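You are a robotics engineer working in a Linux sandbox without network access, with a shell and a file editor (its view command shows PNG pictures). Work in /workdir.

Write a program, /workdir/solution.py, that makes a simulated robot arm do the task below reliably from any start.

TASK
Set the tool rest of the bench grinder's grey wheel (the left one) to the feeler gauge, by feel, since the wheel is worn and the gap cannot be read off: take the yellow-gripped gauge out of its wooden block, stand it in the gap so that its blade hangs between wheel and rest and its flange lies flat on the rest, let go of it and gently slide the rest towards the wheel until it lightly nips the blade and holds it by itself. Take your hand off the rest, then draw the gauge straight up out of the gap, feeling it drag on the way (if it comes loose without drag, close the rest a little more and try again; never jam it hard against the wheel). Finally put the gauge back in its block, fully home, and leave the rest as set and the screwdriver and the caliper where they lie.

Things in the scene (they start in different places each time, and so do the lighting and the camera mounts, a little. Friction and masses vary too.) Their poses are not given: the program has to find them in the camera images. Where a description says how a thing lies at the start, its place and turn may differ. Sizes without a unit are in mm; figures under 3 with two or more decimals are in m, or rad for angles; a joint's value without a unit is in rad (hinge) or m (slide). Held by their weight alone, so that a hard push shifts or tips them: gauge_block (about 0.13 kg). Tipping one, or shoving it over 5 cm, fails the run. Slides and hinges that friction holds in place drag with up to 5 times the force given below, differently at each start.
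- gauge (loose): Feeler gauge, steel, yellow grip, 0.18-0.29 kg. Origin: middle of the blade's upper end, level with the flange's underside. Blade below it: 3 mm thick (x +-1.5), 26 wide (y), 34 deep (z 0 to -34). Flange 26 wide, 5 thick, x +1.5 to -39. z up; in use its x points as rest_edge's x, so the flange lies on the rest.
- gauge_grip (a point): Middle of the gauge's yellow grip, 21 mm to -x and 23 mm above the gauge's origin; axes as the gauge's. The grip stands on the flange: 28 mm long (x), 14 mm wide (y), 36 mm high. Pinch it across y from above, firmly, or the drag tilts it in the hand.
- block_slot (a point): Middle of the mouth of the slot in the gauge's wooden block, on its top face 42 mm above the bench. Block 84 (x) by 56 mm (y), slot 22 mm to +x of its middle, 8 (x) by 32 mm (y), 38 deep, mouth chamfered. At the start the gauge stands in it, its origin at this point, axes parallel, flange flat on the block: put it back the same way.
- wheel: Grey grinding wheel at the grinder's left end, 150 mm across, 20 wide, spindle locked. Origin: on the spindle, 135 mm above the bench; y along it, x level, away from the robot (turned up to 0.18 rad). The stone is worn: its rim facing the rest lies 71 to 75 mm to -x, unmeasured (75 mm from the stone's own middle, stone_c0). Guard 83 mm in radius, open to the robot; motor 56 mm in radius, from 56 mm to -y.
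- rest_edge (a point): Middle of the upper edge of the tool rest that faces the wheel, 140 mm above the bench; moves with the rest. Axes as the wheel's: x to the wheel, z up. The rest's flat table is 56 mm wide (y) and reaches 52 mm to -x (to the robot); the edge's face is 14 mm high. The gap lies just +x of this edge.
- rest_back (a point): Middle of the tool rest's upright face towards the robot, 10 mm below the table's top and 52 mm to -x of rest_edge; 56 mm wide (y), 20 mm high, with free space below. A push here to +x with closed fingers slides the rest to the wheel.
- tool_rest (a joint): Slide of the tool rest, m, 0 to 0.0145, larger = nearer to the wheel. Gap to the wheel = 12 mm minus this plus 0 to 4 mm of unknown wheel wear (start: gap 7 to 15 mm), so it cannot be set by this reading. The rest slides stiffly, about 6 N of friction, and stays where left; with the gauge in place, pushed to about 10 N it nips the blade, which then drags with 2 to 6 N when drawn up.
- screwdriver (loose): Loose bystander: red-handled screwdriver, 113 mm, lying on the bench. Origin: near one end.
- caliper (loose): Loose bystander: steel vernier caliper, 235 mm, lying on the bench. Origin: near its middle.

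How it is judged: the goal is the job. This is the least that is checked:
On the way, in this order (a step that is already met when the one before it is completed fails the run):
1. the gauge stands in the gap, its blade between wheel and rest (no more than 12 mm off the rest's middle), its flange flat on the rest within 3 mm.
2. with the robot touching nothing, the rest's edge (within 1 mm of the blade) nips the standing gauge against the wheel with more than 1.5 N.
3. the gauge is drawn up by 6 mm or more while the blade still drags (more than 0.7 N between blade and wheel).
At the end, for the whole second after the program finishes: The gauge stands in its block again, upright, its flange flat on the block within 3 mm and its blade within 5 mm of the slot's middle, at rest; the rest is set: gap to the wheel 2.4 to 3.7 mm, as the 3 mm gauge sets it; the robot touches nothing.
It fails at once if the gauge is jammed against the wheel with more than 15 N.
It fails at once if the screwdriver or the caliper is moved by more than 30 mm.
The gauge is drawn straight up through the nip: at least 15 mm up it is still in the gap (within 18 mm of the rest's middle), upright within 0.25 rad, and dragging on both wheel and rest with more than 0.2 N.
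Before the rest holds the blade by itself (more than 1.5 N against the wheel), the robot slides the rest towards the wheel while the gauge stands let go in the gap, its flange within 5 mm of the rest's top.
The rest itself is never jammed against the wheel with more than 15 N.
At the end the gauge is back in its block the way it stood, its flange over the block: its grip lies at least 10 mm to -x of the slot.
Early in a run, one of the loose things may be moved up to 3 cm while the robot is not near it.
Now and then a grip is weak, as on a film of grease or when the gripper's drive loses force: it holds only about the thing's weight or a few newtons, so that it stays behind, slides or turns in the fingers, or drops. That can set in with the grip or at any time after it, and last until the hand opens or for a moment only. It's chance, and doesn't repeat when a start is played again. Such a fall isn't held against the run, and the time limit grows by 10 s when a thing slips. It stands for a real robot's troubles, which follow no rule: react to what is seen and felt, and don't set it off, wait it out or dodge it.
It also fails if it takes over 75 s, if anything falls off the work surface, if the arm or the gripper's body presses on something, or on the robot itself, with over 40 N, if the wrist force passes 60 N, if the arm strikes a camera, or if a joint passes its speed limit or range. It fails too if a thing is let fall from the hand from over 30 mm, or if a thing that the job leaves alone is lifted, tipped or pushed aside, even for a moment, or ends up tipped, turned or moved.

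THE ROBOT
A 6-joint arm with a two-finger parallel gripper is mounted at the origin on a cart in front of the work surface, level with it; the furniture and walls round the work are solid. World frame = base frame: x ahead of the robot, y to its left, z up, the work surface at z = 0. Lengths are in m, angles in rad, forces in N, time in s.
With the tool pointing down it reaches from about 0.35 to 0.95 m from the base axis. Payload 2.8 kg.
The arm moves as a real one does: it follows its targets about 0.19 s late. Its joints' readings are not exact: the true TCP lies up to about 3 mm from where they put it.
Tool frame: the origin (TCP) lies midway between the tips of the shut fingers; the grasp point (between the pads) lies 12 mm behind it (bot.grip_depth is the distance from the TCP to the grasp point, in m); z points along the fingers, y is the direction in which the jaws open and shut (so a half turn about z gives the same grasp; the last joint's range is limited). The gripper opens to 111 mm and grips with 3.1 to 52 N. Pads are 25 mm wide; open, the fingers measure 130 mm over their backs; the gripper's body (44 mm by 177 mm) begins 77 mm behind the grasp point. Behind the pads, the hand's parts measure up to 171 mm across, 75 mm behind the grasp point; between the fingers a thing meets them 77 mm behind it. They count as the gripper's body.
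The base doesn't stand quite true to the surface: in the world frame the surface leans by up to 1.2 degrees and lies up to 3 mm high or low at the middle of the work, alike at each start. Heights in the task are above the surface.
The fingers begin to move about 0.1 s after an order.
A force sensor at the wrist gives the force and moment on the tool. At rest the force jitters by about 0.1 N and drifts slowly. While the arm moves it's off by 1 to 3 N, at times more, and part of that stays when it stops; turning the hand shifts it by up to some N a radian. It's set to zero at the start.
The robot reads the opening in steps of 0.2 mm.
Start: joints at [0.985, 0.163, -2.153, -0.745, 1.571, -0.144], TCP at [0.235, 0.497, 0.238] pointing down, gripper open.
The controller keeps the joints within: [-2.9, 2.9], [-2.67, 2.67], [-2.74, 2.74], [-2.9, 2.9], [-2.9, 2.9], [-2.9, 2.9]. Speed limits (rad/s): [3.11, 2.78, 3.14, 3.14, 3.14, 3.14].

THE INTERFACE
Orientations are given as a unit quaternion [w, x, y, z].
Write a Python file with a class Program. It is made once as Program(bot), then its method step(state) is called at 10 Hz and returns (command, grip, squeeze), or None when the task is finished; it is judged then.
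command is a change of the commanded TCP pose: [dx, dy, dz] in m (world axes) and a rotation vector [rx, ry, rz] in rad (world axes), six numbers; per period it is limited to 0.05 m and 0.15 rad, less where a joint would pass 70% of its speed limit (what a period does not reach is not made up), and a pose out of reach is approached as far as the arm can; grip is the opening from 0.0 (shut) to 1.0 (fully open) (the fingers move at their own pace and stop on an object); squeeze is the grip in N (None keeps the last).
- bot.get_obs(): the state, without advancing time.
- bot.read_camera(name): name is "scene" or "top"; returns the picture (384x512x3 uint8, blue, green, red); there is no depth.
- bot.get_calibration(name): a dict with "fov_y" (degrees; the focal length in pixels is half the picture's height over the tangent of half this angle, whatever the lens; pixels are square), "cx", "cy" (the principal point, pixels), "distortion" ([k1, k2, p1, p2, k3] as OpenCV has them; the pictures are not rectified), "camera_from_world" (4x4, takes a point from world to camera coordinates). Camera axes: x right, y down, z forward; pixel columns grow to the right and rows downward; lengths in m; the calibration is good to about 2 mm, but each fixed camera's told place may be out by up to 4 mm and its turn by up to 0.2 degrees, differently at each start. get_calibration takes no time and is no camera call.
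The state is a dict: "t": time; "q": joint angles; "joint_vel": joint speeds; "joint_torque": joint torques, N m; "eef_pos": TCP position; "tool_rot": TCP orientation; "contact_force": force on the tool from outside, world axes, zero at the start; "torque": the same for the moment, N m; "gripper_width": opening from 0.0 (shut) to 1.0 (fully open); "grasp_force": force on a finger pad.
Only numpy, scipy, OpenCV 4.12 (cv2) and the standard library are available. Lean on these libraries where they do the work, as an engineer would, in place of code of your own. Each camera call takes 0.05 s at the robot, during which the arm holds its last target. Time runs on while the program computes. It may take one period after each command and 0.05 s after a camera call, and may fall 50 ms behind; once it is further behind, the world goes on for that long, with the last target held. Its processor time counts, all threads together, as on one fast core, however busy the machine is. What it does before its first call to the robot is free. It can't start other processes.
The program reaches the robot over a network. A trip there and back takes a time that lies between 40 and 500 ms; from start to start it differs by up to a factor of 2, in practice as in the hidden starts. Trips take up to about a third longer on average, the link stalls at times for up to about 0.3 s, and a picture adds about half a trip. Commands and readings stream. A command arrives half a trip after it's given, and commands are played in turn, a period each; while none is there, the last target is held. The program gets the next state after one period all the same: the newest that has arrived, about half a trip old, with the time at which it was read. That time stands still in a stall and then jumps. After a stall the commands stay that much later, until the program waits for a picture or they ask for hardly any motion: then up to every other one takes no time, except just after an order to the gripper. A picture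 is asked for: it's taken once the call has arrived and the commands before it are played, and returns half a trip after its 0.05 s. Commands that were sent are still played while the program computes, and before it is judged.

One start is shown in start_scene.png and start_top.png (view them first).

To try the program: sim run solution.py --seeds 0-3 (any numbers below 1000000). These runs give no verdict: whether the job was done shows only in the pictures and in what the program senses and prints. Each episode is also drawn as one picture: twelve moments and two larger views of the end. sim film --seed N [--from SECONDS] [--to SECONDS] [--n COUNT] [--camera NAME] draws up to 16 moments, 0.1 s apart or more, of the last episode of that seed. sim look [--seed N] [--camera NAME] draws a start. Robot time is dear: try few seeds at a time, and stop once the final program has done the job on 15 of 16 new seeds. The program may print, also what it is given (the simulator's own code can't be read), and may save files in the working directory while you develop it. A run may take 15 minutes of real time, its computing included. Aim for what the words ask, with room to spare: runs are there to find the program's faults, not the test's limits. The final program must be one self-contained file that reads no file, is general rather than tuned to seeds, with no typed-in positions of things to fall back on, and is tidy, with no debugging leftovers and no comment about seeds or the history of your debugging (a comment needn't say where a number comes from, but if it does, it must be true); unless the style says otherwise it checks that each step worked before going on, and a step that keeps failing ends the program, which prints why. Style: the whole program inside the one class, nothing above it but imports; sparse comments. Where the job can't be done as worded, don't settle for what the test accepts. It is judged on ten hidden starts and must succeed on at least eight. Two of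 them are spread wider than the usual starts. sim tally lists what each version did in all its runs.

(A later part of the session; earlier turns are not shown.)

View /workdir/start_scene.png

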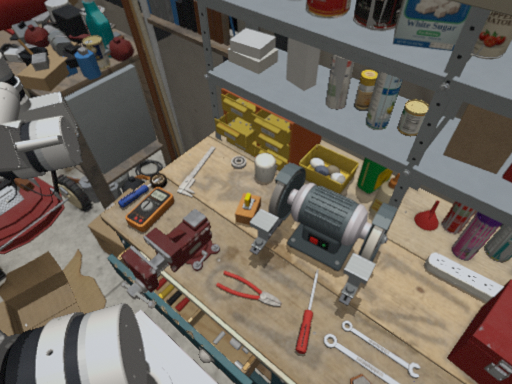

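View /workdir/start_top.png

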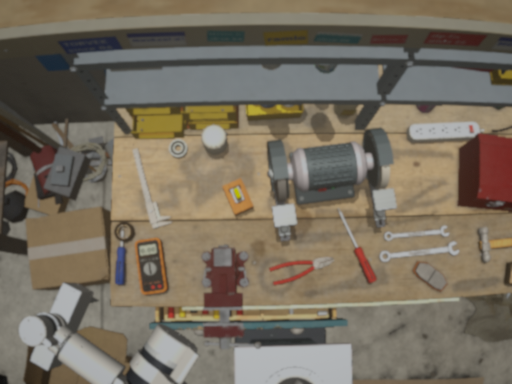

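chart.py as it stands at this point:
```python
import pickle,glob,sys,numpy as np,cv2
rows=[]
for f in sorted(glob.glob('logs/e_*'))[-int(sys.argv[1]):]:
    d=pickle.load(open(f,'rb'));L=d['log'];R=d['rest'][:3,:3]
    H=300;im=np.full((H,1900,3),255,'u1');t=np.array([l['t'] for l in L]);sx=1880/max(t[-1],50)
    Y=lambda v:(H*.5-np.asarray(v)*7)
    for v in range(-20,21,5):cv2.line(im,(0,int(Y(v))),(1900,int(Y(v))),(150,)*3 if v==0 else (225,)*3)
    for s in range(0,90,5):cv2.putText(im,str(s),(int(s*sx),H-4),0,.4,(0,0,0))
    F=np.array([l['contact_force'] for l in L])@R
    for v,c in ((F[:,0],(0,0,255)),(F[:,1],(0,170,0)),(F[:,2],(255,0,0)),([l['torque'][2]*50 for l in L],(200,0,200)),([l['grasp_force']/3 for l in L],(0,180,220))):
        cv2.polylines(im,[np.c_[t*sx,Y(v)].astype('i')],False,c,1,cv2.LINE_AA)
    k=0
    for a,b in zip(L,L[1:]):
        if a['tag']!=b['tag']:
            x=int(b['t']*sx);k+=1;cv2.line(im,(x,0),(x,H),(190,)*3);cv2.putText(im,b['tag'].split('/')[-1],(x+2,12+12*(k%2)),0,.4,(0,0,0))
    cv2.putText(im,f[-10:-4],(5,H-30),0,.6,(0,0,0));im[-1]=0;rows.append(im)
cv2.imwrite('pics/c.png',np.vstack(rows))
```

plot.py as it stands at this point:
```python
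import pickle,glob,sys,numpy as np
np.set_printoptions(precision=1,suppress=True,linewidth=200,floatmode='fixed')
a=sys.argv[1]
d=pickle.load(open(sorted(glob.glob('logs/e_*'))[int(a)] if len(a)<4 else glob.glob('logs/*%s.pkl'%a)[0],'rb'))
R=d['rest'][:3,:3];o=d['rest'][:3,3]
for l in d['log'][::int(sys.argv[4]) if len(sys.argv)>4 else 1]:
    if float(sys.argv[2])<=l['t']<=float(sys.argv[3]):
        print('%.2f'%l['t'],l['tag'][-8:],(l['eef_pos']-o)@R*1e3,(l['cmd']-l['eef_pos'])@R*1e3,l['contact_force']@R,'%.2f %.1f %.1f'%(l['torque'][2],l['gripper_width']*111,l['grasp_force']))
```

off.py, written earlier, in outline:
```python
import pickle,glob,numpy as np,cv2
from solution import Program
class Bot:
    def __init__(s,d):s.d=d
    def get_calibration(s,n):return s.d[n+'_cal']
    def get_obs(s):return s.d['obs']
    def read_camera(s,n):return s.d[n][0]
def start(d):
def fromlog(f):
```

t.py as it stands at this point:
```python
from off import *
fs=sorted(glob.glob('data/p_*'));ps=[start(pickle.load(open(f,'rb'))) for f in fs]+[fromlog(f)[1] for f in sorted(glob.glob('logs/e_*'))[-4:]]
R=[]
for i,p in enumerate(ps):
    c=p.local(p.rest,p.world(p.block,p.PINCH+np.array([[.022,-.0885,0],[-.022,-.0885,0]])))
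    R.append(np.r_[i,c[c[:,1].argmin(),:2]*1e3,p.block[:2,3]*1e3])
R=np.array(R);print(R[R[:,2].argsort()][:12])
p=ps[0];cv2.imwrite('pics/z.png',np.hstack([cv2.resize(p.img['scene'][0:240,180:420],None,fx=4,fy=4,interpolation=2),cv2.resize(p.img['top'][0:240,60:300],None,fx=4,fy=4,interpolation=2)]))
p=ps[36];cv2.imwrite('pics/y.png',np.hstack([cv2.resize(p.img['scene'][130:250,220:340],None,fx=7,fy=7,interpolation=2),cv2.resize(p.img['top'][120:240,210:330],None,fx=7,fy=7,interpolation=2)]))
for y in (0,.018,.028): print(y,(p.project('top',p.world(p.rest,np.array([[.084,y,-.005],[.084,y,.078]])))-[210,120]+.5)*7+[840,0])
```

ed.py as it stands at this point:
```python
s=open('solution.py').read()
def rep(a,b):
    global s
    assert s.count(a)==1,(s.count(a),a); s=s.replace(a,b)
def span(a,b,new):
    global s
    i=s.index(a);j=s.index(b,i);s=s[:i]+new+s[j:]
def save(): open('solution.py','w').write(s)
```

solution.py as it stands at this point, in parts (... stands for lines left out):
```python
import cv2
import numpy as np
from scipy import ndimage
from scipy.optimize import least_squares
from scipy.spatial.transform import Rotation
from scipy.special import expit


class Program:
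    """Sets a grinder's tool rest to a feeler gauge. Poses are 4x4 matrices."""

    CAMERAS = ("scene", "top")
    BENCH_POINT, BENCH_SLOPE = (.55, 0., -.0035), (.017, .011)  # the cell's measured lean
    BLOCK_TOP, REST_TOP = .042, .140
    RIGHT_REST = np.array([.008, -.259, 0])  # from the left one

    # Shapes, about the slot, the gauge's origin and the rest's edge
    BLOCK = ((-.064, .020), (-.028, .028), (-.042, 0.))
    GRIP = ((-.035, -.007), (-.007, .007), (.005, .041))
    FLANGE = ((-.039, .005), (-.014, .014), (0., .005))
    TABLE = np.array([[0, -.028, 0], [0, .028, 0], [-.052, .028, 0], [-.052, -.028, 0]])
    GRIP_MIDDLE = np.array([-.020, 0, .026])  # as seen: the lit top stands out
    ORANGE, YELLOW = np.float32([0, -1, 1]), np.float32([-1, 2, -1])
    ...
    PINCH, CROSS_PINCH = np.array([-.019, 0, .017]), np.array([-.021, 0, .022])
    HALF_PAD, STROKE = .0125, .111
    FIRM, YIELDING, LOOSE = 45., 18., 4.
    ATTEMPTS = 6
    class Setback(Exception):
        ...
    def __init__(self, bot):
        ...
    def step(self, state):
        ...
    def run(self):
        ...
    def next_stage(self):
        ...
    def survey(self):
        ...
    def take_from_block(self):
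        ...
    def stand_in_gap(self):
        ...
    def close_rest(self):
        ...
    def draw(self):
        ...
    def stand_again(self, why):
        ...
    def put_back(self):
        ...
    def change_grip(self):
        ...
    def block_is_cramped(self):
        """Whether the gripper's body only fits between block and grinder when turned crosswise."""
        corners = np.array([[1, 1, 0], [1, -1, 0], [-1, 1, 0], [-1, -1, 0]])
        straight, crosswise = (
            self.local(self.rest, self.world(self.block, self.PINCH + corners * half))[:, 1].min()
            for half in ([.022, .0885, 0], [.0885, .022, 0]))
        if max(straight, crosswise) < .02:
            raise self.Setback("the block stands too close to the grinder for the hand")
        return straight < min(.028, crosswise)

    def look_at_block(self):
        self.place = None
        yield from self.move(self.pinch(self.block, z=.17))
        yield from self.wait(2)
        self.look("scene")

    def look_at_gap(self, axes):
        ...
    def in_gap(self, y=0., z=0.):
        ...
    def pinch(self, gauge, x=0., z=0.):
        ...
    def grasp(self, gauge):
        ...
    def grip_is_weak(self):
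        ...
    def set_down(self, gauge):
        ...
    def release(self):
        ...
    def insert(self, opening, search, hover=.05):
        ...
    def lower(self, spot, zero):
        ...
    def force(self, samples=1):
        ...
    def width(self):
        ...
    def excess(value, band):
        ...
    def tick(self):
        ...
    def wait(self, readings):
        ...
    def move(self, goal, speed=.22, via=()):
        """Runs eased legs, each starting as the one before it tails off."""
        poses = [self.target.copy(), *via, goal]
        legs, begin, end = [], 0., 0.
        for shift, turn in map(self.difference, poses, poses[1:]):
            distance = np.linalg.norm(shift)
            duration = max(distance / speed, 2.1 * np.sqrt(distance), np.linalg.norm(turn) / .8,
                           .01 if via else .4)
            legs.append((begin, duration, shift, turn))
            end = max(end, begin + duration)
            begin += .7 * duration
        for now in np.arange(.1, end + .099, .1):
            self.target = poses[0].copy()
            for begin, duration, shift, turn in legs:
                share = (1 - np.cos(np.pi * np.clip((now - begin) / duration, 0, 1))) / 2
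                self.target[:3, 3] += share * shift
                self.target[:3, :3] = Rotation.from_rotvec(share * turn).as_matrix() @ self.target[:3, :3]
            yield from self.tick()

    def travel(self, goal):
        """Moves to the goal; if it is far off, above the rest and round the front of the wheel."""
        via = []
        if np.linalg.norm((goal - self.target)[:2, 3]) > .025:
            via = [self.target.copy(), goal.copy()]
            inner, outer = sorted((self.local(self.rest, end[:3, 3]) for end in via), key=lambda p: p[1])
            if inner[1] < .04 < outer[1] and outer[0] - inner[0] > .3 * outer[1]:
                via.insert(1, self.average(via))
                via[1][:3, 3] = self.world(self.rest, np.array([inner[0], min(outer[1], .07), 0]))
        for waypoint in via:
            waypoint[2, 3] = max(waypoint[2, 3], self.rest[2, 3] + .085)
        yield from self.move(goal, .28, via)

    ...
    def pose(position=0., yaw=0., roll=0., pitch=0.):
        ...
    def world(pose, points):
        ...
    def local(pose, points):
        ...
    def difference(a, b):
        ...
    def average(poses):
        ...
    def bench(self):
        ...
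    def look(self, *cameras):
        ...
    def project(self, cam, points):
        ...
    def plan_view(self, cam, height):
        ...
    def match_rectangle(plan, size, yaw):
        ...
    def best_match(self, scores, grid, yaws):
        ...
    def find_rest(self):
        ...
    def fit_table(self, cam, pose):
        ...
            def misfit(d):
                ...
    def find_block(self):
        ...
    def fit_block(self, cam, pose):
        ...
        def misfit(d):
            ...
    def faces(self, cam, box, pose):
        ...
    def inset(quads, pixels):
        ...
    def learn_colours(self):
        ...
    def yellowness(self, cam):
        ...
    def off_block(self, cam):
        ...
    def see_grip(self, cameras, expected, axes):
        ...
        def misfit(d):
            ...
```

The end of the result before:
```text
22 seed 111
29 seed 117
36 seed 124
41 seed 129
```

```bash
cd /workdir; cat solution.py devtail.py > dev.py; for s in 111 117 124 129; do sim run dev.py --seeds $s-$s | grep -v 'printed'; done; python3 chart.py 4
```

View /workdir/pics/c.png

```text
seed 111: ran (46.9 s, 0.35 s of it while the program computed)
  peaks (forces smoothed over 0.04 s; joint_speed as a share of its limit): {'wrist_N': 22.39, 'joint_speed': 0.3}
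      seen  [-71.7 180.1 -98.1]
      seen  [0.8 1.8 0. ]
      seen  [-1.1  2.6  0. ]
      seen  [-1.1  2.6  0. ]
      seen take_from_block/look_at_block [-1.2  2.3  0. ]
      seat 0.5
      seen stand_in_gap/look_at_gap [1.2 0.9 0. ]
      slide 12.1 nip 5.7 travel 8.1 camerr [-0.9 -0.6  0. ] servo 0.23 weight 2.5
      draw Fx -3.9..1.4 Tz 0.04; 15-22mm: drag 6.2 Fx 0.9
      seat 0.4
      seen put_back/look_at_block [-1.6  1.8  0. ]
    Done: the rest is set and the gauge is back in its block.
    /workdir/logs/e_1799218555474326573.pkl
seed 111 drawn, picture: /workdir/pics/film_64_111.png
1 run
seed 117: ran (64.55 s, 0.3 s of it while the program computed)
  peaks (forces smoothed over 0.04 s; joint_speed as a share of its limit): {'wrist_N': 36.42, 'joint_speed': 0.43}
      seen  [ 161.8   96.3 -100.9]
      seen  [3.3 2.5 0. ]
      seen  [1.5 1.1 0. ]
      seen  [1.5 1.1 0. ]
      seen take_from_block/look_at_block [1.6 1.1 0. ]
      seat 45.8
      seat 15.1
      seen stand_in_gap/look_at_gap [0.5 2.8 0. ]
      slide 9.6 nip 7.5 travel 14.5 camerr [ 6.8 -2.   0. ] servo 0.28 weight 2.6
      draw Fx -4.4..2.9 Tz 0.05; 15-22mm: drag 6.1 Fx -1.7
      seat 0.5
      seat 33.6
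      seat 33.3
      seat -0.4
      seen put_back/look_at_block [-2.1  0.4  0. ]
    Done: the rest is set and the gauge is back in its block.
    /workdir/logs/e_1799218603553096562.pkl
seed 117 drawn, picture: /workdir/pics/film_65_117.png
1 run
seed 124: stopped at 4.13 s: the arm or the gripper's body pressed on something with over 40 N (gripper body/arm wrist3 on hutch_c9) (4.13 s, 0.28 s of it while the program computed)
  peaks (forces smoothed over 0.04 s; joint_speed as a share of its limit): {'wrist_N': 81.24, 'joint_speed': 0.34}
      seen  [inf inf inf]
      seen  [ 1.3 -0.5  0. ]
      seen  [inf inf inf]
      seen  [inf inf inf]
seed 124 drawn, picture: /workdir/pics/film_66_124.png
1 run
seed 129: ran (46.88 s, 0.29 s of it while the program computed)
  peaks (forces smoothed over 0.04 s; joint_speed as a share of its limit): {'wrist_N': 20.96, 'joint_speed': 0.37}
      seen  [164.6 146.2 -99.4]
      seen  [0.9 0.6 0. ]
      seen  [-0.9  0.6  0. ]
      seen  [-0.9  0.6  0. ]
      seen take_from_block/look_at_block [-0.8  0.8  0. ]
      seat 1.3
      seen stand_in_gap/look_at_gap [2.  1.4 0. ]
      slide 10.9 nip 5.6 travel 7.4 camerr [-0.8 -1.   0. ] servo 0.25 weight 2.6
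      draw Fx -3.8..2.4 Tz 0.04; 15-22mm: drag 6.0 Fx -1.3
      seat -0.2
      seen put_back/look_at_block [-1.   1.5  0. ]
    Done: the rest is set and the gauge is back in its block.
    /workdir/logs/e_1799218644494263325.pkl
seed 129 drawn, picture: /workdir/pics/film_67_129.png
1 run
```

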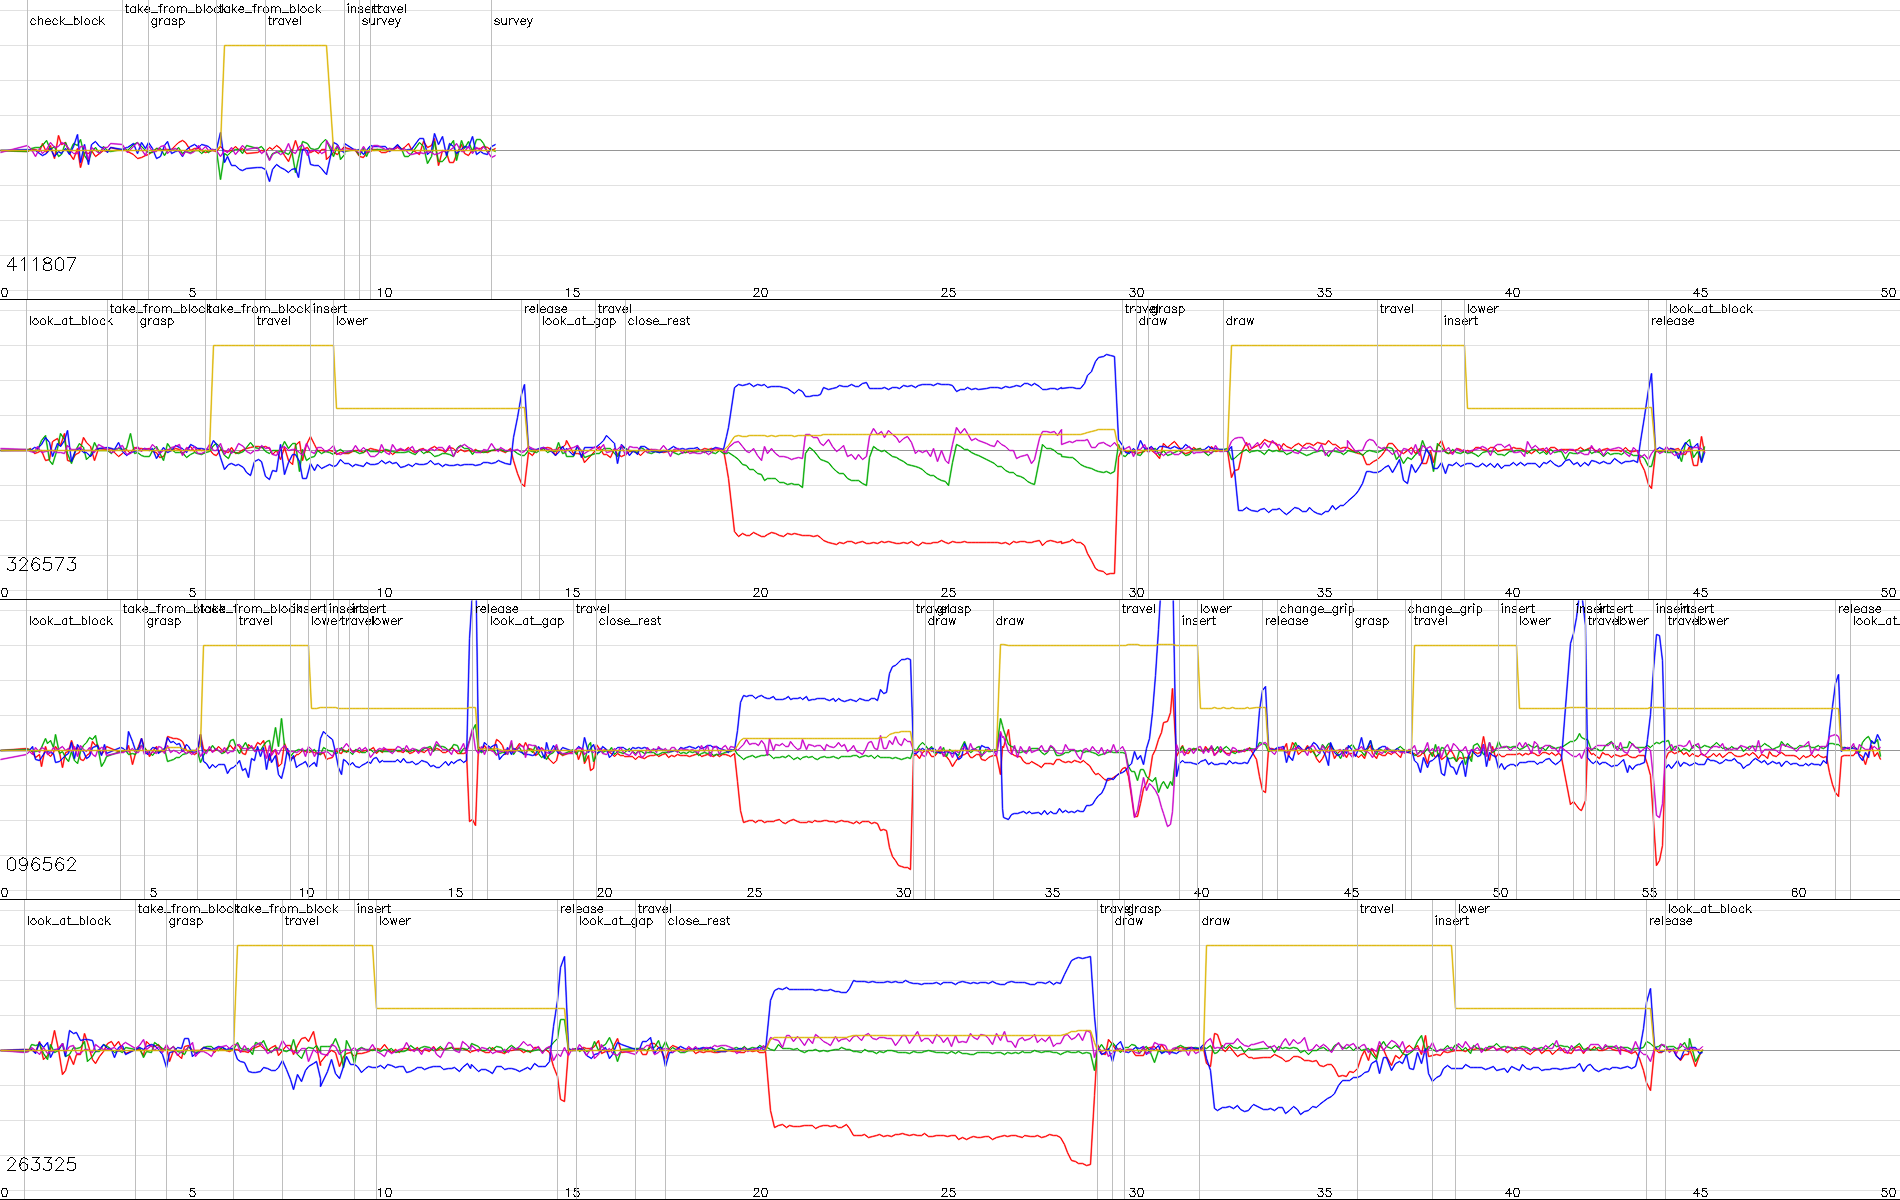

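```bash
cd /workdir; python3 plot.py 096562 4.5 11 2; sim film --seed 124 --from 3.0 --to 4.1 --n 4 --camera scene
cat > t.py <<'E'
from off import *
from scipy.optimize import least_squares
p=start(pickle.load(open(sorted(glob.glob('data/p_*'))[0],'rb')))
def tri(a,b):
    a=np.array(a)/4+[180,0]-.4;b=(np.array(b)-[960,0])/4+[60,0]-.4
    f=least_squares(lambda P:np.r_[p.project('scene',P)-a,p.project('top',P)-b],[.7,.2,.1]);return f.x*1e3,f.fun
print('bolt',tri((105,246),(1163,399)));print('post foot',tri((155,503),(1262,495)));print('jar top',tri((350,590),(1610,520)));print('bin corner',tri((487,598),(1745,412)))
def plane(a,x):
    a=np.array(a)/4+[180,0]-.4
    return least_squares(lambda P:p.project('scene',np.r_[x,P])-a,[.2,.1]).x*1e3
for x in(.76,.78):print(x,plane((105,246),x),plane((155,503),x),plane((925,622),x),plane((465,435),x),plane((445,645),x))
E
python3 t.py
```

```text
4.53 om_block [139.3  95.5  47.4] [ -5.1   1.4 -70.1] [-0.4 -0.6 -0.1] -0.01 50.0 0.0
4.72 om_block [137.7  95.1  -1.5] [ -3.9   1.9 -34.5] [1.7 0.6 1.6] 0.01 50.0 0.0
4.92 ck/grasp [135.2  94.9 -32.2] [ -1.3   2.1 -11.0] [-0.2 -0.3 -0.6] -0.00 50.0 0.0
5.12 ck/grasp [136.1  94.8 -36.0] [ -2.3   2.2 -24.3] [-0.2 -0.8  0.3] -0.00 50.0 0.0
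5.32 ck/grasp [135.4  95.0 -49.8] [ -1.6   2.0 -27.1] [-0.3 -0.3 -0.5] 0.01 50.0 0.0
5.53 ck/grasp [133.8  96.8 -70.5] [  0.0   0.2 -12.5] [-0.2  0.2  0.1] -0.01 50.0 0.0
5.72 ck/grasp [133.3  97.2 -81.2] [ 1.4 -0.7  0.5] [ 1.8 -1.6  1.1] -0.01 50.0 0.9
5.92 ck/grasp [133.4  97.3 -82.0] [ 2.8 -1.4  5.3] [ 1.6 -1.0  0.7] -0.01 42.2 1.1
6.12 ck/grasp [133.1  97.2 -81.9] [ 3.4 -1.6  5.9] [ 1.3 -0.6 -0.3] -0.00 42.0 0.7
6.33 ck/grasp [135.5  97.2 -77.0] [ 1.0 -1.5  1.0] [-0.2 -0.3  0.5] -0.00 42.0 0.0
6.53 ck/grasp [136.3  97.2 -75.8] [ 0.2 -1.5 -0.2] [-0.6 -0.1 -0.3] -0.01 42.0 0.0
6.72 om_block [136.5  97.1 -75.7] [-0.0 -1.4 -0.3] [ 2.2 -1.8  2.3] -0.02 35.4 2.0
6.92 om_block [136.8  97.1 -75.4] [-0.3 -1.5  2.4] [-0.1 -0.1 -1.9] -0.01 27.6 45.0
7.12 om_block [136.5  97.2 -74.4] [ 0.0 -1.5  7.4] [-0.2  0.6 -2.1] -0.01 27.6 45.0
7.33 om_block [137.1  97.2 -68.5] [-0.6 -1.6  4.5] [ 0.5 -0.1 -2.1] -0.00 27.6 45.0
7.53 om_block [137.5  96.3 -63.4] [-1.0 -0.6 10.3] [-0.3 -0.3 -2.0] 0.01 27.6 45.0
7.72 om_block [136.5  95.9 -58.7] [-0.0 -0.3 21.3] [ 0.6  1.3 -2.6] -0.01 27.6 45.0
7.92 t/travel [136.8  96.0 -42.9] [-0.2 -0.3 12.4] [ 0.7  0.2 -2.1] 0.01 27.6 45.0
8.12 t/travel [135.6  96.1 -34.1] [ 1.6 -0.0 41.7] [-0.5  0.4 -2.9] 0.00 27.6 45.0
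8.32 t/travel [135.4  96.3 -13.8] [ 2.8  0.3 70.3] [ 0.7  0.3 -3.9] 0.00 27.6 45.0
8.53 t/travel [138.0  96.7  37.5] [-19.6  -3.3  44.3] [ 0.2 -0.1 -1.5] -0.01 27.6 45.0
8.73 t/travel [131.3  95.0  77.1] [-64.2 -10.3   5.9] [ 0.7 -0.0 -1.0] -0.00 27.6 45.0
8.93 t/travel [91.2 88.6 83.6] [-78.4 -13.1   0.4] [-0.2  1.2 -2.9] -0.02 27.6 45.0
9.11 t/travel [42.6 80.0 85.9] [-57.8 -31.9  -1.1] [-0.3 -0.2 -1.8] -0.02 27.6 45.0
9.33 t/travel [-1.4 59.5 89.1] [-15.1 -48.4  -4.2] [-2.4  0.4 -3.5] -0.01 27.6 45.0
9.53 t/travel [-11.9  26.9  89.3] [ -5.1 -26.9 -17.1] [ 0.9  0.6 -2.4] 0.01 27.6 45.0
9.72 p/insert [-13.2   3.8  85.6] [ -3.8  -3.8 -13.6] [-1.0 -1.0 -1.7] -0.00 27.6 45.0
9.93 p/insert [-15.6   0.8  75.5] [-1.4 -0.8 -3.5] [-0.6 -0.0 -2.5] -0.01 27.6 45.0
10.12 p/insert [-16.2   0.7  73.8] [-0.8 -0.7 -1.8] [-0.1 -0.0 -2.0] 0.00 27.6 45.0
10.32 er/lower [-16.5   0.5  73.2] [-0.5 -0.5 -2.8] [-0.3  0.0 -2.5] 0.01 27.6 45.0
10.53 er/lower [-16.5   0.4  72.3] [-0.5 -0.4 -5.1] [-0.4  0.1 -1.8] -0.02 27.9 18.0
10.72 er/lower [-16.6   0.3  69.3] [-0.4 -0.3 -5.3] [-0.6 -0.7  1.7] -0.01 27.4 18.0
10.93 p/insert [-16.6   0.3  66.1] [-0.4 -0.3 -0.3] [-1.4  0.0  2.2] -0.00 27.6 18.0
picture: /workdir/pics/part_0_124.png
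bolt (array([729.1, 452.3, 276.3]), array([-0.2,  0.1,  0.1, -0.1]))
post foot (array([754.3, 459.9,   4. ]), array([ 0.5, -0.1, -0.2,  0.3]))
jar top (array([716.5, 204.9,  65.7]), array([-0.2,  0.1,  0.1, -0.1]))
bin corner (array([796.8, 117.8,  47.4]), array([ 1.2, -0.3, -0.8,  0.7]))
0.76 [485.6 250.4] [468.8  -4.7] [-209.6  240.5] [132.4 226. ] [136.9   9.2]
0.78 [507.9 233.2] [490.6 -28.9] [-206.6  223.1] [144.9 208.2] [149.5 -14.6]
```

View /workdir/pics/part_0_124.png

```bash
cd /workdir; python3 - <<'E'
from ed import *
rep("if np.linalg.norm((goal - self.target)[:2, 3]) > .025:","shift, turn = self.difference(self.target, goal)\n        if np.linalg.norm(shift[:2]) > .025 or np.linalg.norm(turn) > .2:")
rep("begin += .7 * duration","begin += max(.7 * duration, duration - .3)")
rep("    BLOCK_TOP, REST_TOP = .042, .140\n","    SHELF_FRONT = .724  # the hand must stay short of this x\n    BLOCK_TOP, REST_TOP = .042, .140\n")
span("        corners = np.array([[1, 1, 0]","    def look_at_block",'''        room = []
        for x, y in ((.022, .0885), (.0885, .022)):
            outline = np.array([[x, y, 0], [x, -y, 0], [-x, y, 0], [-x, -y, 0]])
            body = self.world(self.block, self.CROSS_PINCH + outline)
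            beside_wheel = self.local(self.rest, body)[:, 1].min() - .02
            room.append(beside_wheel if body[:, 0].max() < self.SHELF_FRONT else -1)
        if max(room) < 0:
            raise self.Setback("the hand does not fit between the block, the grinder and the shelf")
        return room[0] < min(.008, room[1])

''')
save()
E
python3 plot.py 096562 10.3 11; sed -n 1,400p solution.py
```

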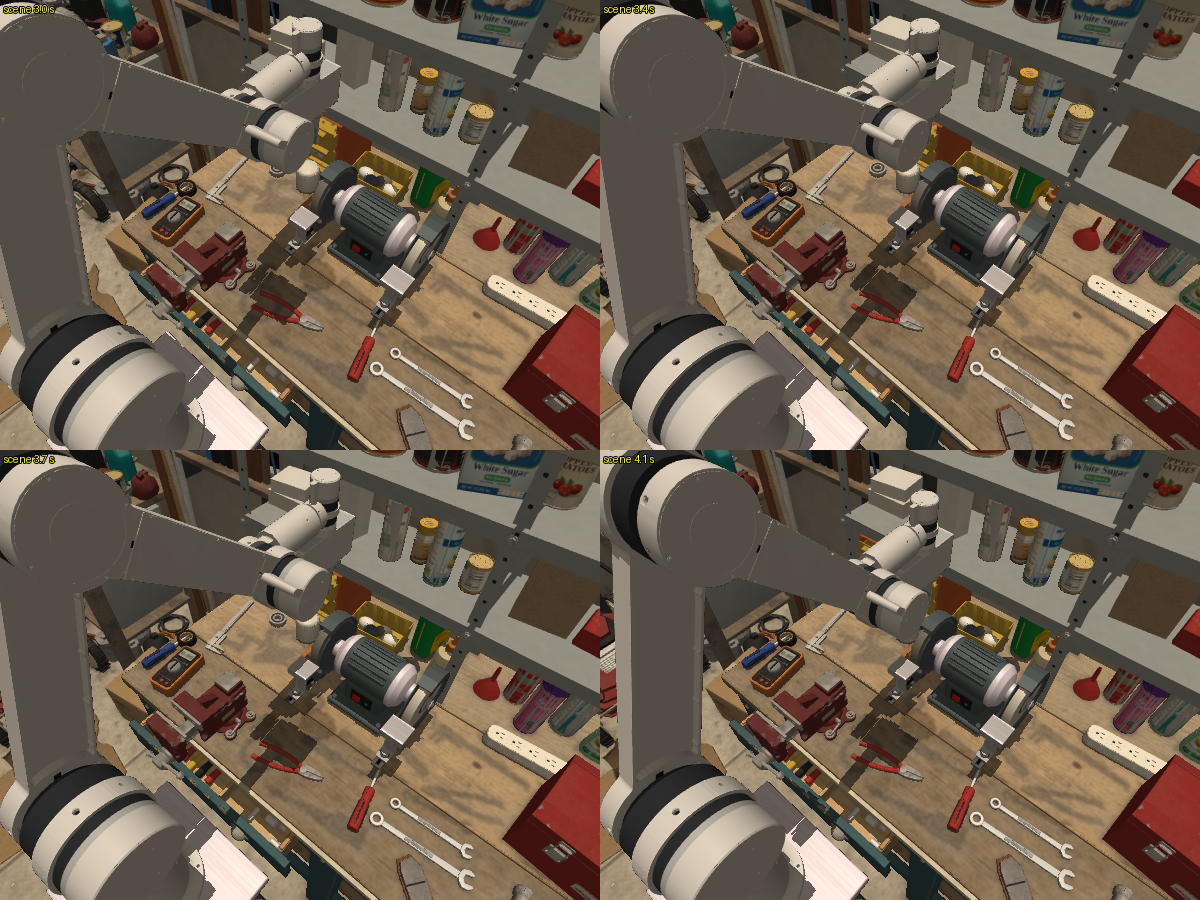

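```text
10.32 er/lower [-16.5   0.5  73.2] [-0.5 -0.5 -2.8] [-0.3  0.0 -2.5] 0.01 27.6 45.0
10.43 er/lower [-16.6   0.4  72.8] [-0.4 -0.4 -4.0] [-0.2 -0.3 -2.1] 0.00 27.9 18.0
10.53 er/lower [-16.5   0.4  72.3] [-0.5 -0.4 -5.1] [-0.4  0.1 -1.8] -0.02 27.9 18.0
10.62 er/lower [-16.6   0.4  71.1] [-0.4 -0.4 -5.5] [-0.5 -0.3 -2.3] -0.01 27.9 18.0
10.72 er/lower [-16.6   0.3  69.3] [-0.4 -0.3 -5.3] [-0.6 -0.7  1.7] -0.01 27.4 18.0
10.83 er/lower [-16.4   0.2  67.8] [-0.6 -0.2 -3.8] [-0.3  0.3  2.7] -0.01 27.6 18.0
10.93 p/insert [-16.6   0.3  66.1] [-0.4 -0.3 -0.3] [-1.4  0.0  2.2] -0.00 27.6 18.0
import cv2
import numpy as np
from scipy import ndimage
from scipy.optimize import least_squares
from scipy.spatial.transform import Rotation
from scipy.special import expit


class Program:
    """Sets a grinder's tool rest to a feeler gauge. Poses are 4x4 matrices."""

    CAMERAS = ("scene", "top")
    BENCH_POINT, BENCH_SLOPE = (.55, 0., -.0035), (.017, .011)  # the cell's measured lean
    SHELF_FRONT = .724  # the hand must stay short of this x
    BLOCK_TOP, REST_TOP = .042, .140
    RIGHT_REST = np.array([.008, -.259, 0])  # from the left one

    # Shapes, about the slot, the gauge's origin and the rest's edge
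    BLOCK = ((-.064, .020), (-.028, .028), (-.042, 0.))
    GRIP = ((-.035, -.007), (-.007, .007), (.005, .041))
    FLANGE = ((-.039, .005), (-.014, .014), (0., .005))
    TABLE = np.array([[0, -.028, 0], [0, .028, 0], [-.052, .028, 0], [-.052, -.028, 0]])
    GRIP_MIDDLE = np.array([-.020, 0, .026])  # as seen: the lit top stands out
    ORANGE, YELLOW = np.float32([0, -1, 1]), np.float32([-1, 2, -1])

    # The TCP in the gauge's frame, for the pinch across y and for the crosswise one
    PINCH, CROSS_PINCH = np.array([-.019, 0, .017]), np.array([-.021, 0, .022])
    HALF_PAD, STROKE = .0125, .111
    FIRM, YIELDING, LOOSE = 45., 18., 4.
    ATTEMPTS = 6

    class Setback(Exception):
        """A step did not work."""

    def __init__(self, bot):
        cv2.setNumThreads(1)
        self.bot = bot
        self.cal = {cam: dict(bot.get_calibration(cam)) for cam in self.CAMERAS}
        self.img, self.yellow_axis, self.clutter = {}, {}, {}
        self.state, self.fresh = bot.get_obs(), True
        self.forces = [self.state["contact_force"]]
        self.home = self.pose(self.state["eef_pos"], roll=np.pi)
        self.target = self.home.copy()
        self.target[:3, :3] = Rotation.from_quat(self.state["tool_rot"], scalar_first=True).as_matrix()
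        self.opening, self.squeeze = self.STROKE, self.FIRM
        self.crosswise = 0  # quarter turns of the hand on the grip

        self.rest = self.block = self.gauge = None
        self.place = None  # of the gauge: "block", "hand", "gap" or unknown
        self.nipped = self.proven = self.side_view = False
        self.sliding_force = self.rest_travel = None
        self.nip_force = 3.
        self.weight = 0.
        self.setbacks = 0
        self.camera_error = np.zeros(3)  # felt minus seen, in the rest's axes
        self.servo_error = 0.  # read minus commanded, along the rest's x
        self.job = self.run()

    def step(self, state):
        self.fresh = state["t"] > self.state["t"]
        self.state = state
        if self.fresh:
            self.forces.append(state["contact_force"])
        before = self.target.copy()
        try:
            next(self.job)
        except StopIteration:
            return None
        shift, turn = self.difference(before, self.target)
        return np.r_[shift, turn], self.opening / self.STROKE, self.squeeze

    # The job

    def run(self):
        while self.setbacks < self.ATTEMPTS:
            try:
                while not (self.proven and self.place == "block"):
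                    yield from self.next_stage()
                print("Done: the rest is set and the gauge is back in its block.")
                return
            except self.Setback as setback:
                why = str(setback)
                self.setbacks += 1
                print(f"Setback at {self.state['t']:.1f} s: {why}.")
        print(f"Giving up: {why}.")

    def next_stage(self):
        if self.place == "block":
            return self.take_from_block()
        if self.place == "hand":
            return self.put_back() if self.proven else self.stand_in_gap()
        if self.place == "gap":
            return self.draw() if self.nipped else self.close_rest()
        return self.survey()

    def survey(self):
        first = not self.clutter
        if not first:
            self.opening = .034
            yield from self.wait(3)
            yield from self.travel(self.home)
            yield from self.wait(2)
        self.look(*self.CAMERAS)
        if first:
            self.find_rest()
        self.find_block()
        if first:
            self.learn_colours()
        x, y, z = self.see_grip(self.CAMERAS, self.rest, "xyz")
        # The grinder can hide the block from the side, so that view only vetoes a near miss.
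        if self.off_block("top") < .009 and not .014 < self.off_block("scene") < .03:
            self.place, self.side_view = "block", self.off_block("scene") < .004
        elif -.003 < x < .02 and abs(y) < .012 and -.006 < z < .032:
            self.place, self.proven = "gap", False
            self.gauge = self.in_gap(y + self.camera_error[1], z if z > .004 else 0.)
        else:
            raise self.Setback("the gauge stands neither in its block nor in the gap")

    def take_from_block(self):
        self.opening, self.crosswise = .05, int(self.block_is_cramped())
        yield from self.look_at_block()
        if self.side_view and self.off_block("scene") > (.01 if self.setbacks else .006):
            raise self.Setback("the gauge is not where it was seen")
        yield from self.move(self.pinch(self.block, x=-.003, z=.04))
        yield from self.grasp(self.block)
        yield from self.wait(2)
        yield from self.move(self.pinch(self.block, z=.012), .02)
        if self.grip_is_weak():
            yield from self.set_down(self.block)
            self.place = "block"
            raise self.Setback("no firm hold on the gauge")
        self.place = "hand"
        yield from self.move(self.pinch(self.block, z=.04), .06)

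    def stand_in_gap(self):
        self.gauge = self.in_gap()
        loaded = yield from self.insert(self.gauge, [(x, 0) for x in (0, .005, -.005, .01, -.01)])
        yield from self.release()
        self.weight = np.clip((self.force(2) - loaded)[2], 1.7, 2.9)
        shift = yield from self.look_at_gap("xy")
        if np.linalg.norm(shift) > .014:
            raise self.Setback("the gauge does not stand in the gap")
        self.camera_error[1] -= np.clip(.7 * shift[1], -.003, .003)
        self.place = "gap"

    def close_rest(self):
        """Slides the rest until the push rises above the force that merely slides it."""
        first = self.rest_travel is None
        back = self.rest @ self.pose([-.052 - self.HALF_PAD, 0, -.015], roll=np.pi)
        start, speed = (-.008, .004) if first else (self.rest_travel - .0025, .0008)
        self.opening, self.squeeze, self.crosswise = 0., self.FIRM, 0
        yield from self.travel(back @ self.pose([-.018, 0, 0]))
        yield from self.move(back @ self.pose([start, 0, 0]), .02)
        yield from self.wait(3)
        zero, ahead, trail = self.force(3), self.rest[:3, 0], []
        while True:
            push = (zero - self.force()) @ ahead
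            x = self.local(back, self.state["eef_pos"])[0]
            if push > 3:
                trail.append((x, push))
                speed = min(speed, .0015)
            else:
                trail.clear()
            slid = [force for at, force in trail if trail[0][0] + .0006 < at < x - .0003]
            if speed > .001 and len(slid) >= 3:
                self.sliding_force = np.median(slid[-12:])
            rise = push - self.sliding_force if self.sliding_force else 0.
            if rise > self.nip_force:
                break
            if rise > .8:
                speed = .0003 if rise > 2 else .0008
            if np.linalg.norm(self.force()) > 54 or x > .022:
                yield from self.move(self.target @ self.pose([-.012, 0, 0]), .03)
                raise self.Setback("the rest does not close on the blade")
            self.target[:3, 3] += ahead * speed * .1
            yield from self.wait(1)
        yield from self.wait(3)
        self.rest_travel = self.local(back, self.state["eef_pos"])[0]
        if first:
            self.camera_error[0] = trail[0][0]
        self.gauge = self.in_gap(*self.local(self.rest, self.gauge[:3, 3])[1:])
        self.nipped = True
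        yield from self.move(self.target @ self.pose([-.012, 0, 0]), .03)

    def draw(self):
        behind = self.pinch(self.gauge, x=-.06, z=-.006)
        yield from self.travel(behind)
        self.opening = .04
        yield from self.wait(3)
        yield from self.grasp(self.gauge)
        empty, axes = self.force(3), self.rest[:3, :3]
        raised = self.local(self.rest, self.gauge[:3, 3])[2]
        lead, lift, follow, twist, drags = .0017, 0., 0., 0., []
        for beat in range(70):
            side, across, up = (self.force() - empty) @ axes
            x, _, z = self.local(self.gauge, self.state["eef_pos"]) - self.PINCH
            if raised + z > .032:
                self.proven = True
                return
            if z > .002:
                self.place = "hand"
                drags.append(-up - self.weight)
            if raised + z < .022:
                if beat > 5 and self.grip_is_weak():
                    yield from self.stand_again("no firm hold on the gauge")
                if len(drags) >= 4 and np.median(drags[-4:]) < 1:
                    self.nipped, self.nip_force = False, min(self.nip_force + 1.5, 6)
                    yield from self.stand_again("the gauge came up without drag")
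                if beat > 1:
                    follow = x - self.servo_error
            # A downward load bends the arm backwards, which would drag the rest open. The
            # target therefore leads forwards and upwards, and gives way to push and twist.
            lift += 0. if beat < 2 else .0004 if beat < 9 else .001
            moment = self.state["torque"] @ axes[:, 2] + across * self.PINCH[0]
            twist += .01 * self.excess(moment, .025)
            tcp = self.pose(self.PINCH + [follow + lead, 0, lift + lead], roll=np.pi, pitch=-3 * lead)
            self.target = self.gauge @ self.pose(yaw=twist) @ tcp
            lead = (.9 if side > 3.5 else .65) * lead + 2.5e-5 * (side + 1)
            yield from self.wait(1)
        yield from self.stand_again("the gauge cannot be drawn up")

    def stand_again(self, why):
        yield from self.set_down(self.gauge)
        self.gauge = self.in_gap(self.local(self.rest, self.gauge[:3, 3])[1])
        raised = (yield from self.look_at_gap("z"))[2]
        if -.008 < raised < .03:
            self.place = "gap"
            self.gauge = self.gauge @ self.pose([0, 0, raised if raised > .004 else 0.])
        raise self.Setback(why)

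    def put_back(self):
        if self.block_is_cramped() and not self.crosswise:
            yield from self.change_grip()
        slot = self.pose(self.rest[:3, :3] @ self.camera_error) @ self.block
        search = [(0, 0), (.004, 0), (-.004, 0), (0, .004), (0, -.004), (.008, 0), (-.008, 0)]
        yield from self.insert(slot @ self.pose([.001, 0, 0]), search)
        yield from self.release()
        yield from self.look_at_block()
        if self.off_block("scene") > .009:
            raise self.Setback("the gauge is not seen in its block")
        self.place = "block"

    def change_grip(self):
        """Hangs the gauge on the rest's left side and takes it again crosswise."""
        perch = self.rest @ self.pose([self.rest_travel - .034, .037, 0], yaw=np.pi / 2)
        yield from self.insert(perch, [(0, 0)], hover=.015)
        yield from self.release()
        yield from self.move(self.pinch(perch, z=.045))
        self.opening, self.crosswise = .045, -1
        yield from self.move(self.pinch(perch, z=.035))
        yield from self.grasp(perch)
        yield from self.wait(2)
        self.place = "hand"

    def block_is_cramped(self):
        """Whether the gripper's body only fits between block and grinder when turned crosswise."""
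        room = []
        for x, y in ((.022, .0885), (.0885, .022)):
            outline = np.array([[x, y, 0], [x, -y, 0], [-x, y, 0], [-x, -y, 0]])
            body = self.world(self.block, self.CROSS_PINCH + outline)
            beside_wheel = self.local(self.rest, body)[:, 1].min() - .02
            room.append(beside_wheel if body[:, 0].max() < self.SHELF_FRONT else -1)
        if max(room) < 0:
            raise self.Setback("the hand does not fit between the block, the grinder and the shelf")
        return room[0] < min(.008, room[1])

    def look_at_block(self):
        self.place = None
        yield from self.move(self.pinch(self.block, z=.17))
        yield from self.wait(2)
        self.look("scene")

    def look_at_gap(self, axes):
        yield from self.move(self.pinch(self.gauge, x=0 if self.crosswise else -.04, z=.035), .12)
        self.opening, self.crosswise = 0., 0
        yield from self.move(self.pinch(self.rest, x=-.065, z=.085), .12)
        yield from self.wait(2)
        self.look("scene")
        expected = self.pose(self.rest[:3, :3] @ -self.camera_error) @ self.gauge
        return self.see_grip(["scene"], expected, axes)

    # Handling the gauge

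    def in_gap(self, y=0., z=0.):
        x = .004 if self.rest_travel is None else self.rest_travel + .0015
        return self.rest @ self.pose([x, y, z])

    def pinch(self, gauge, x=0., z=0.):
        tcp = self.CROSS_PINCH if self.crosswise else self.PINCH
        return gauge @ self.pose(tcp + [x, 0, z], yaw=self.crosswise * np.pi / 2, roll=np.pi)

    def grasp(self, gauge):
        """Comes up to the grip from below, so that the joints' friction is already reversed."""
        yield from self.move(self.pinch(gauge, x=-.003, z=-.007), .06)
        self.opening = .042 if self.crosswise else .022
        yield from self.move(self.pinch(gauge), .015)
        yield from self.wait(3)
        self.opening, self.squeeze = 0., self.FIRM
        yield from self.wait(1)

    def grip_is_weak(self):
        return self.state["grasp_force"] < .8 * self.FIRM or self.width() < .011

    def set_down(self, gauge):
        self.place, self.squeeze = None, self.LOOSE
        if self.width() > .011:
            yield from self.move(self.pinch(gauge, z=.001), .03)
            yield from self.wait(2)
        yield from self.release()

    def release(self):
        self.place, self.opening = None, .033
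        yield from self.wait(5)

    def insert(self, opening, search, hover=.05):
        """Feels for the opening and seats the gauge; returns the force read while it hung free."""
        for x, y in search:
            spot = opening @ self.pose([x, y, 0])
            yield from self.travel(self.pinch(spot, z=hover))
            yield from self.wait(6)
            zero = self.force(3)
            height = yield from self.lower(spot, zero)
            if height < .026:
                return zero
            hover = height + .008
            yield from self.move(self.pinch(spot, z=hover), .05)
        raise self.Setback("the blade does not find its opening")

    def lower(self, spot, zero):
        """Lowers the gauge until it meets something and returns its height above the spot."""
        self.squeeze = self.YIELDING
        axes, seated, blocked, errors = spot[:3, :3], self.pinch(spot)[:3, 3], 0, []
        while True:
            side, _, up = (self.force() - zero) @ axes
            asked = (self.target[:3, 3] - seated) @ axes
            reached = (self.state["eef_pos"] - seated) @ axes
            level = asked[2]
            blocked = blocked + 1 if up > (2. if level < .003 else 3.) else 0
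            if blocked > 1 or up > 5 or level < -.01:
                break
            if level < .032 and abs(side) < 1:
                errors.append(reached[0] - asked[0])
            if not blocked:
                speed = .003 if level < .003 else .008 if level < .006 or .029 < level < .038 else .016
                give = 1e-4 * self.excess(side, 1.2)
                self.target[:3, 3] += axes @ [give, 0, -speed * .1]
            yield from self.wait(1)
        if errors and not self.nipped:
            self.servo_error = np.median(errors)
        return reached[2]

    # Motion and touch

    def force(self, samples=1):
        return np.mean(self.forces[-samples:], axis=0)

    def width(self):
        return self.state["gripper_width"] * self.STROKE

    @staticmethod
    def excess(value, band):
        return value - np.clip(value, -band, band)

    def tick(self):
        yield
        if self.place == "hand" and self.width() < .008:
            self.place = None
            raise self.Setback("the gauge slipped out of the fingers")

    def wait(self, readings):
        while readings:
            yield from self.tick()
            readings -= self.fresh

    def move(self, goal, speed=.22, via=()):
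        """Runs eased legs, each starting as the one before it tails off."""
        poses = [self.target.copy(), *via, goal]
        legs, begin, end = [], 0., 0.
        for shift, turn in map(self.difference, poses, poses[1:]):
            distance = np.linalg.norm(shift)
            duration = max(distance / speed, 2.1 * np.sqrt(distance), np.linalg.norm(turn) / .8,
                           .01 if via else .4)
            legs.append((begin, duration, shift, turn))
            end = max(end, begin + duration)
            begin += max(.7 * duration, duration - .3)
        for now in np.arange(.1, end + .099, .1):
            self.target = poses[0].copy()
            for begin, duration, shift, turn in legs:
                share = (1 - np.cos(np.pi * np.clip((now - begin) / duration, 0, 1))) / 2
                self.target[:3, 3] += share * shift
                self.target[:3, :3] = Rotation.from_rotvec(share * turn).as_matrix() @ self.target[:3, :3]
            yield from self.tick()

    def travel(self, goal):
        """Moves to the goal; if it is far off, above the rest and round the front of the wheel."""
        via = []
        shift, turn = self.difference(self.target, goal)
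        if np.linalg.norm(shift[:2]) > .025 or np.linalg.norm(turn) > .2:
            via = [self.target.copy(), goal.copy()]
            inner, outer = sorted((self.local(self.rest, end[:3, 3]) for end in via), key=lambda p: p[1])
```

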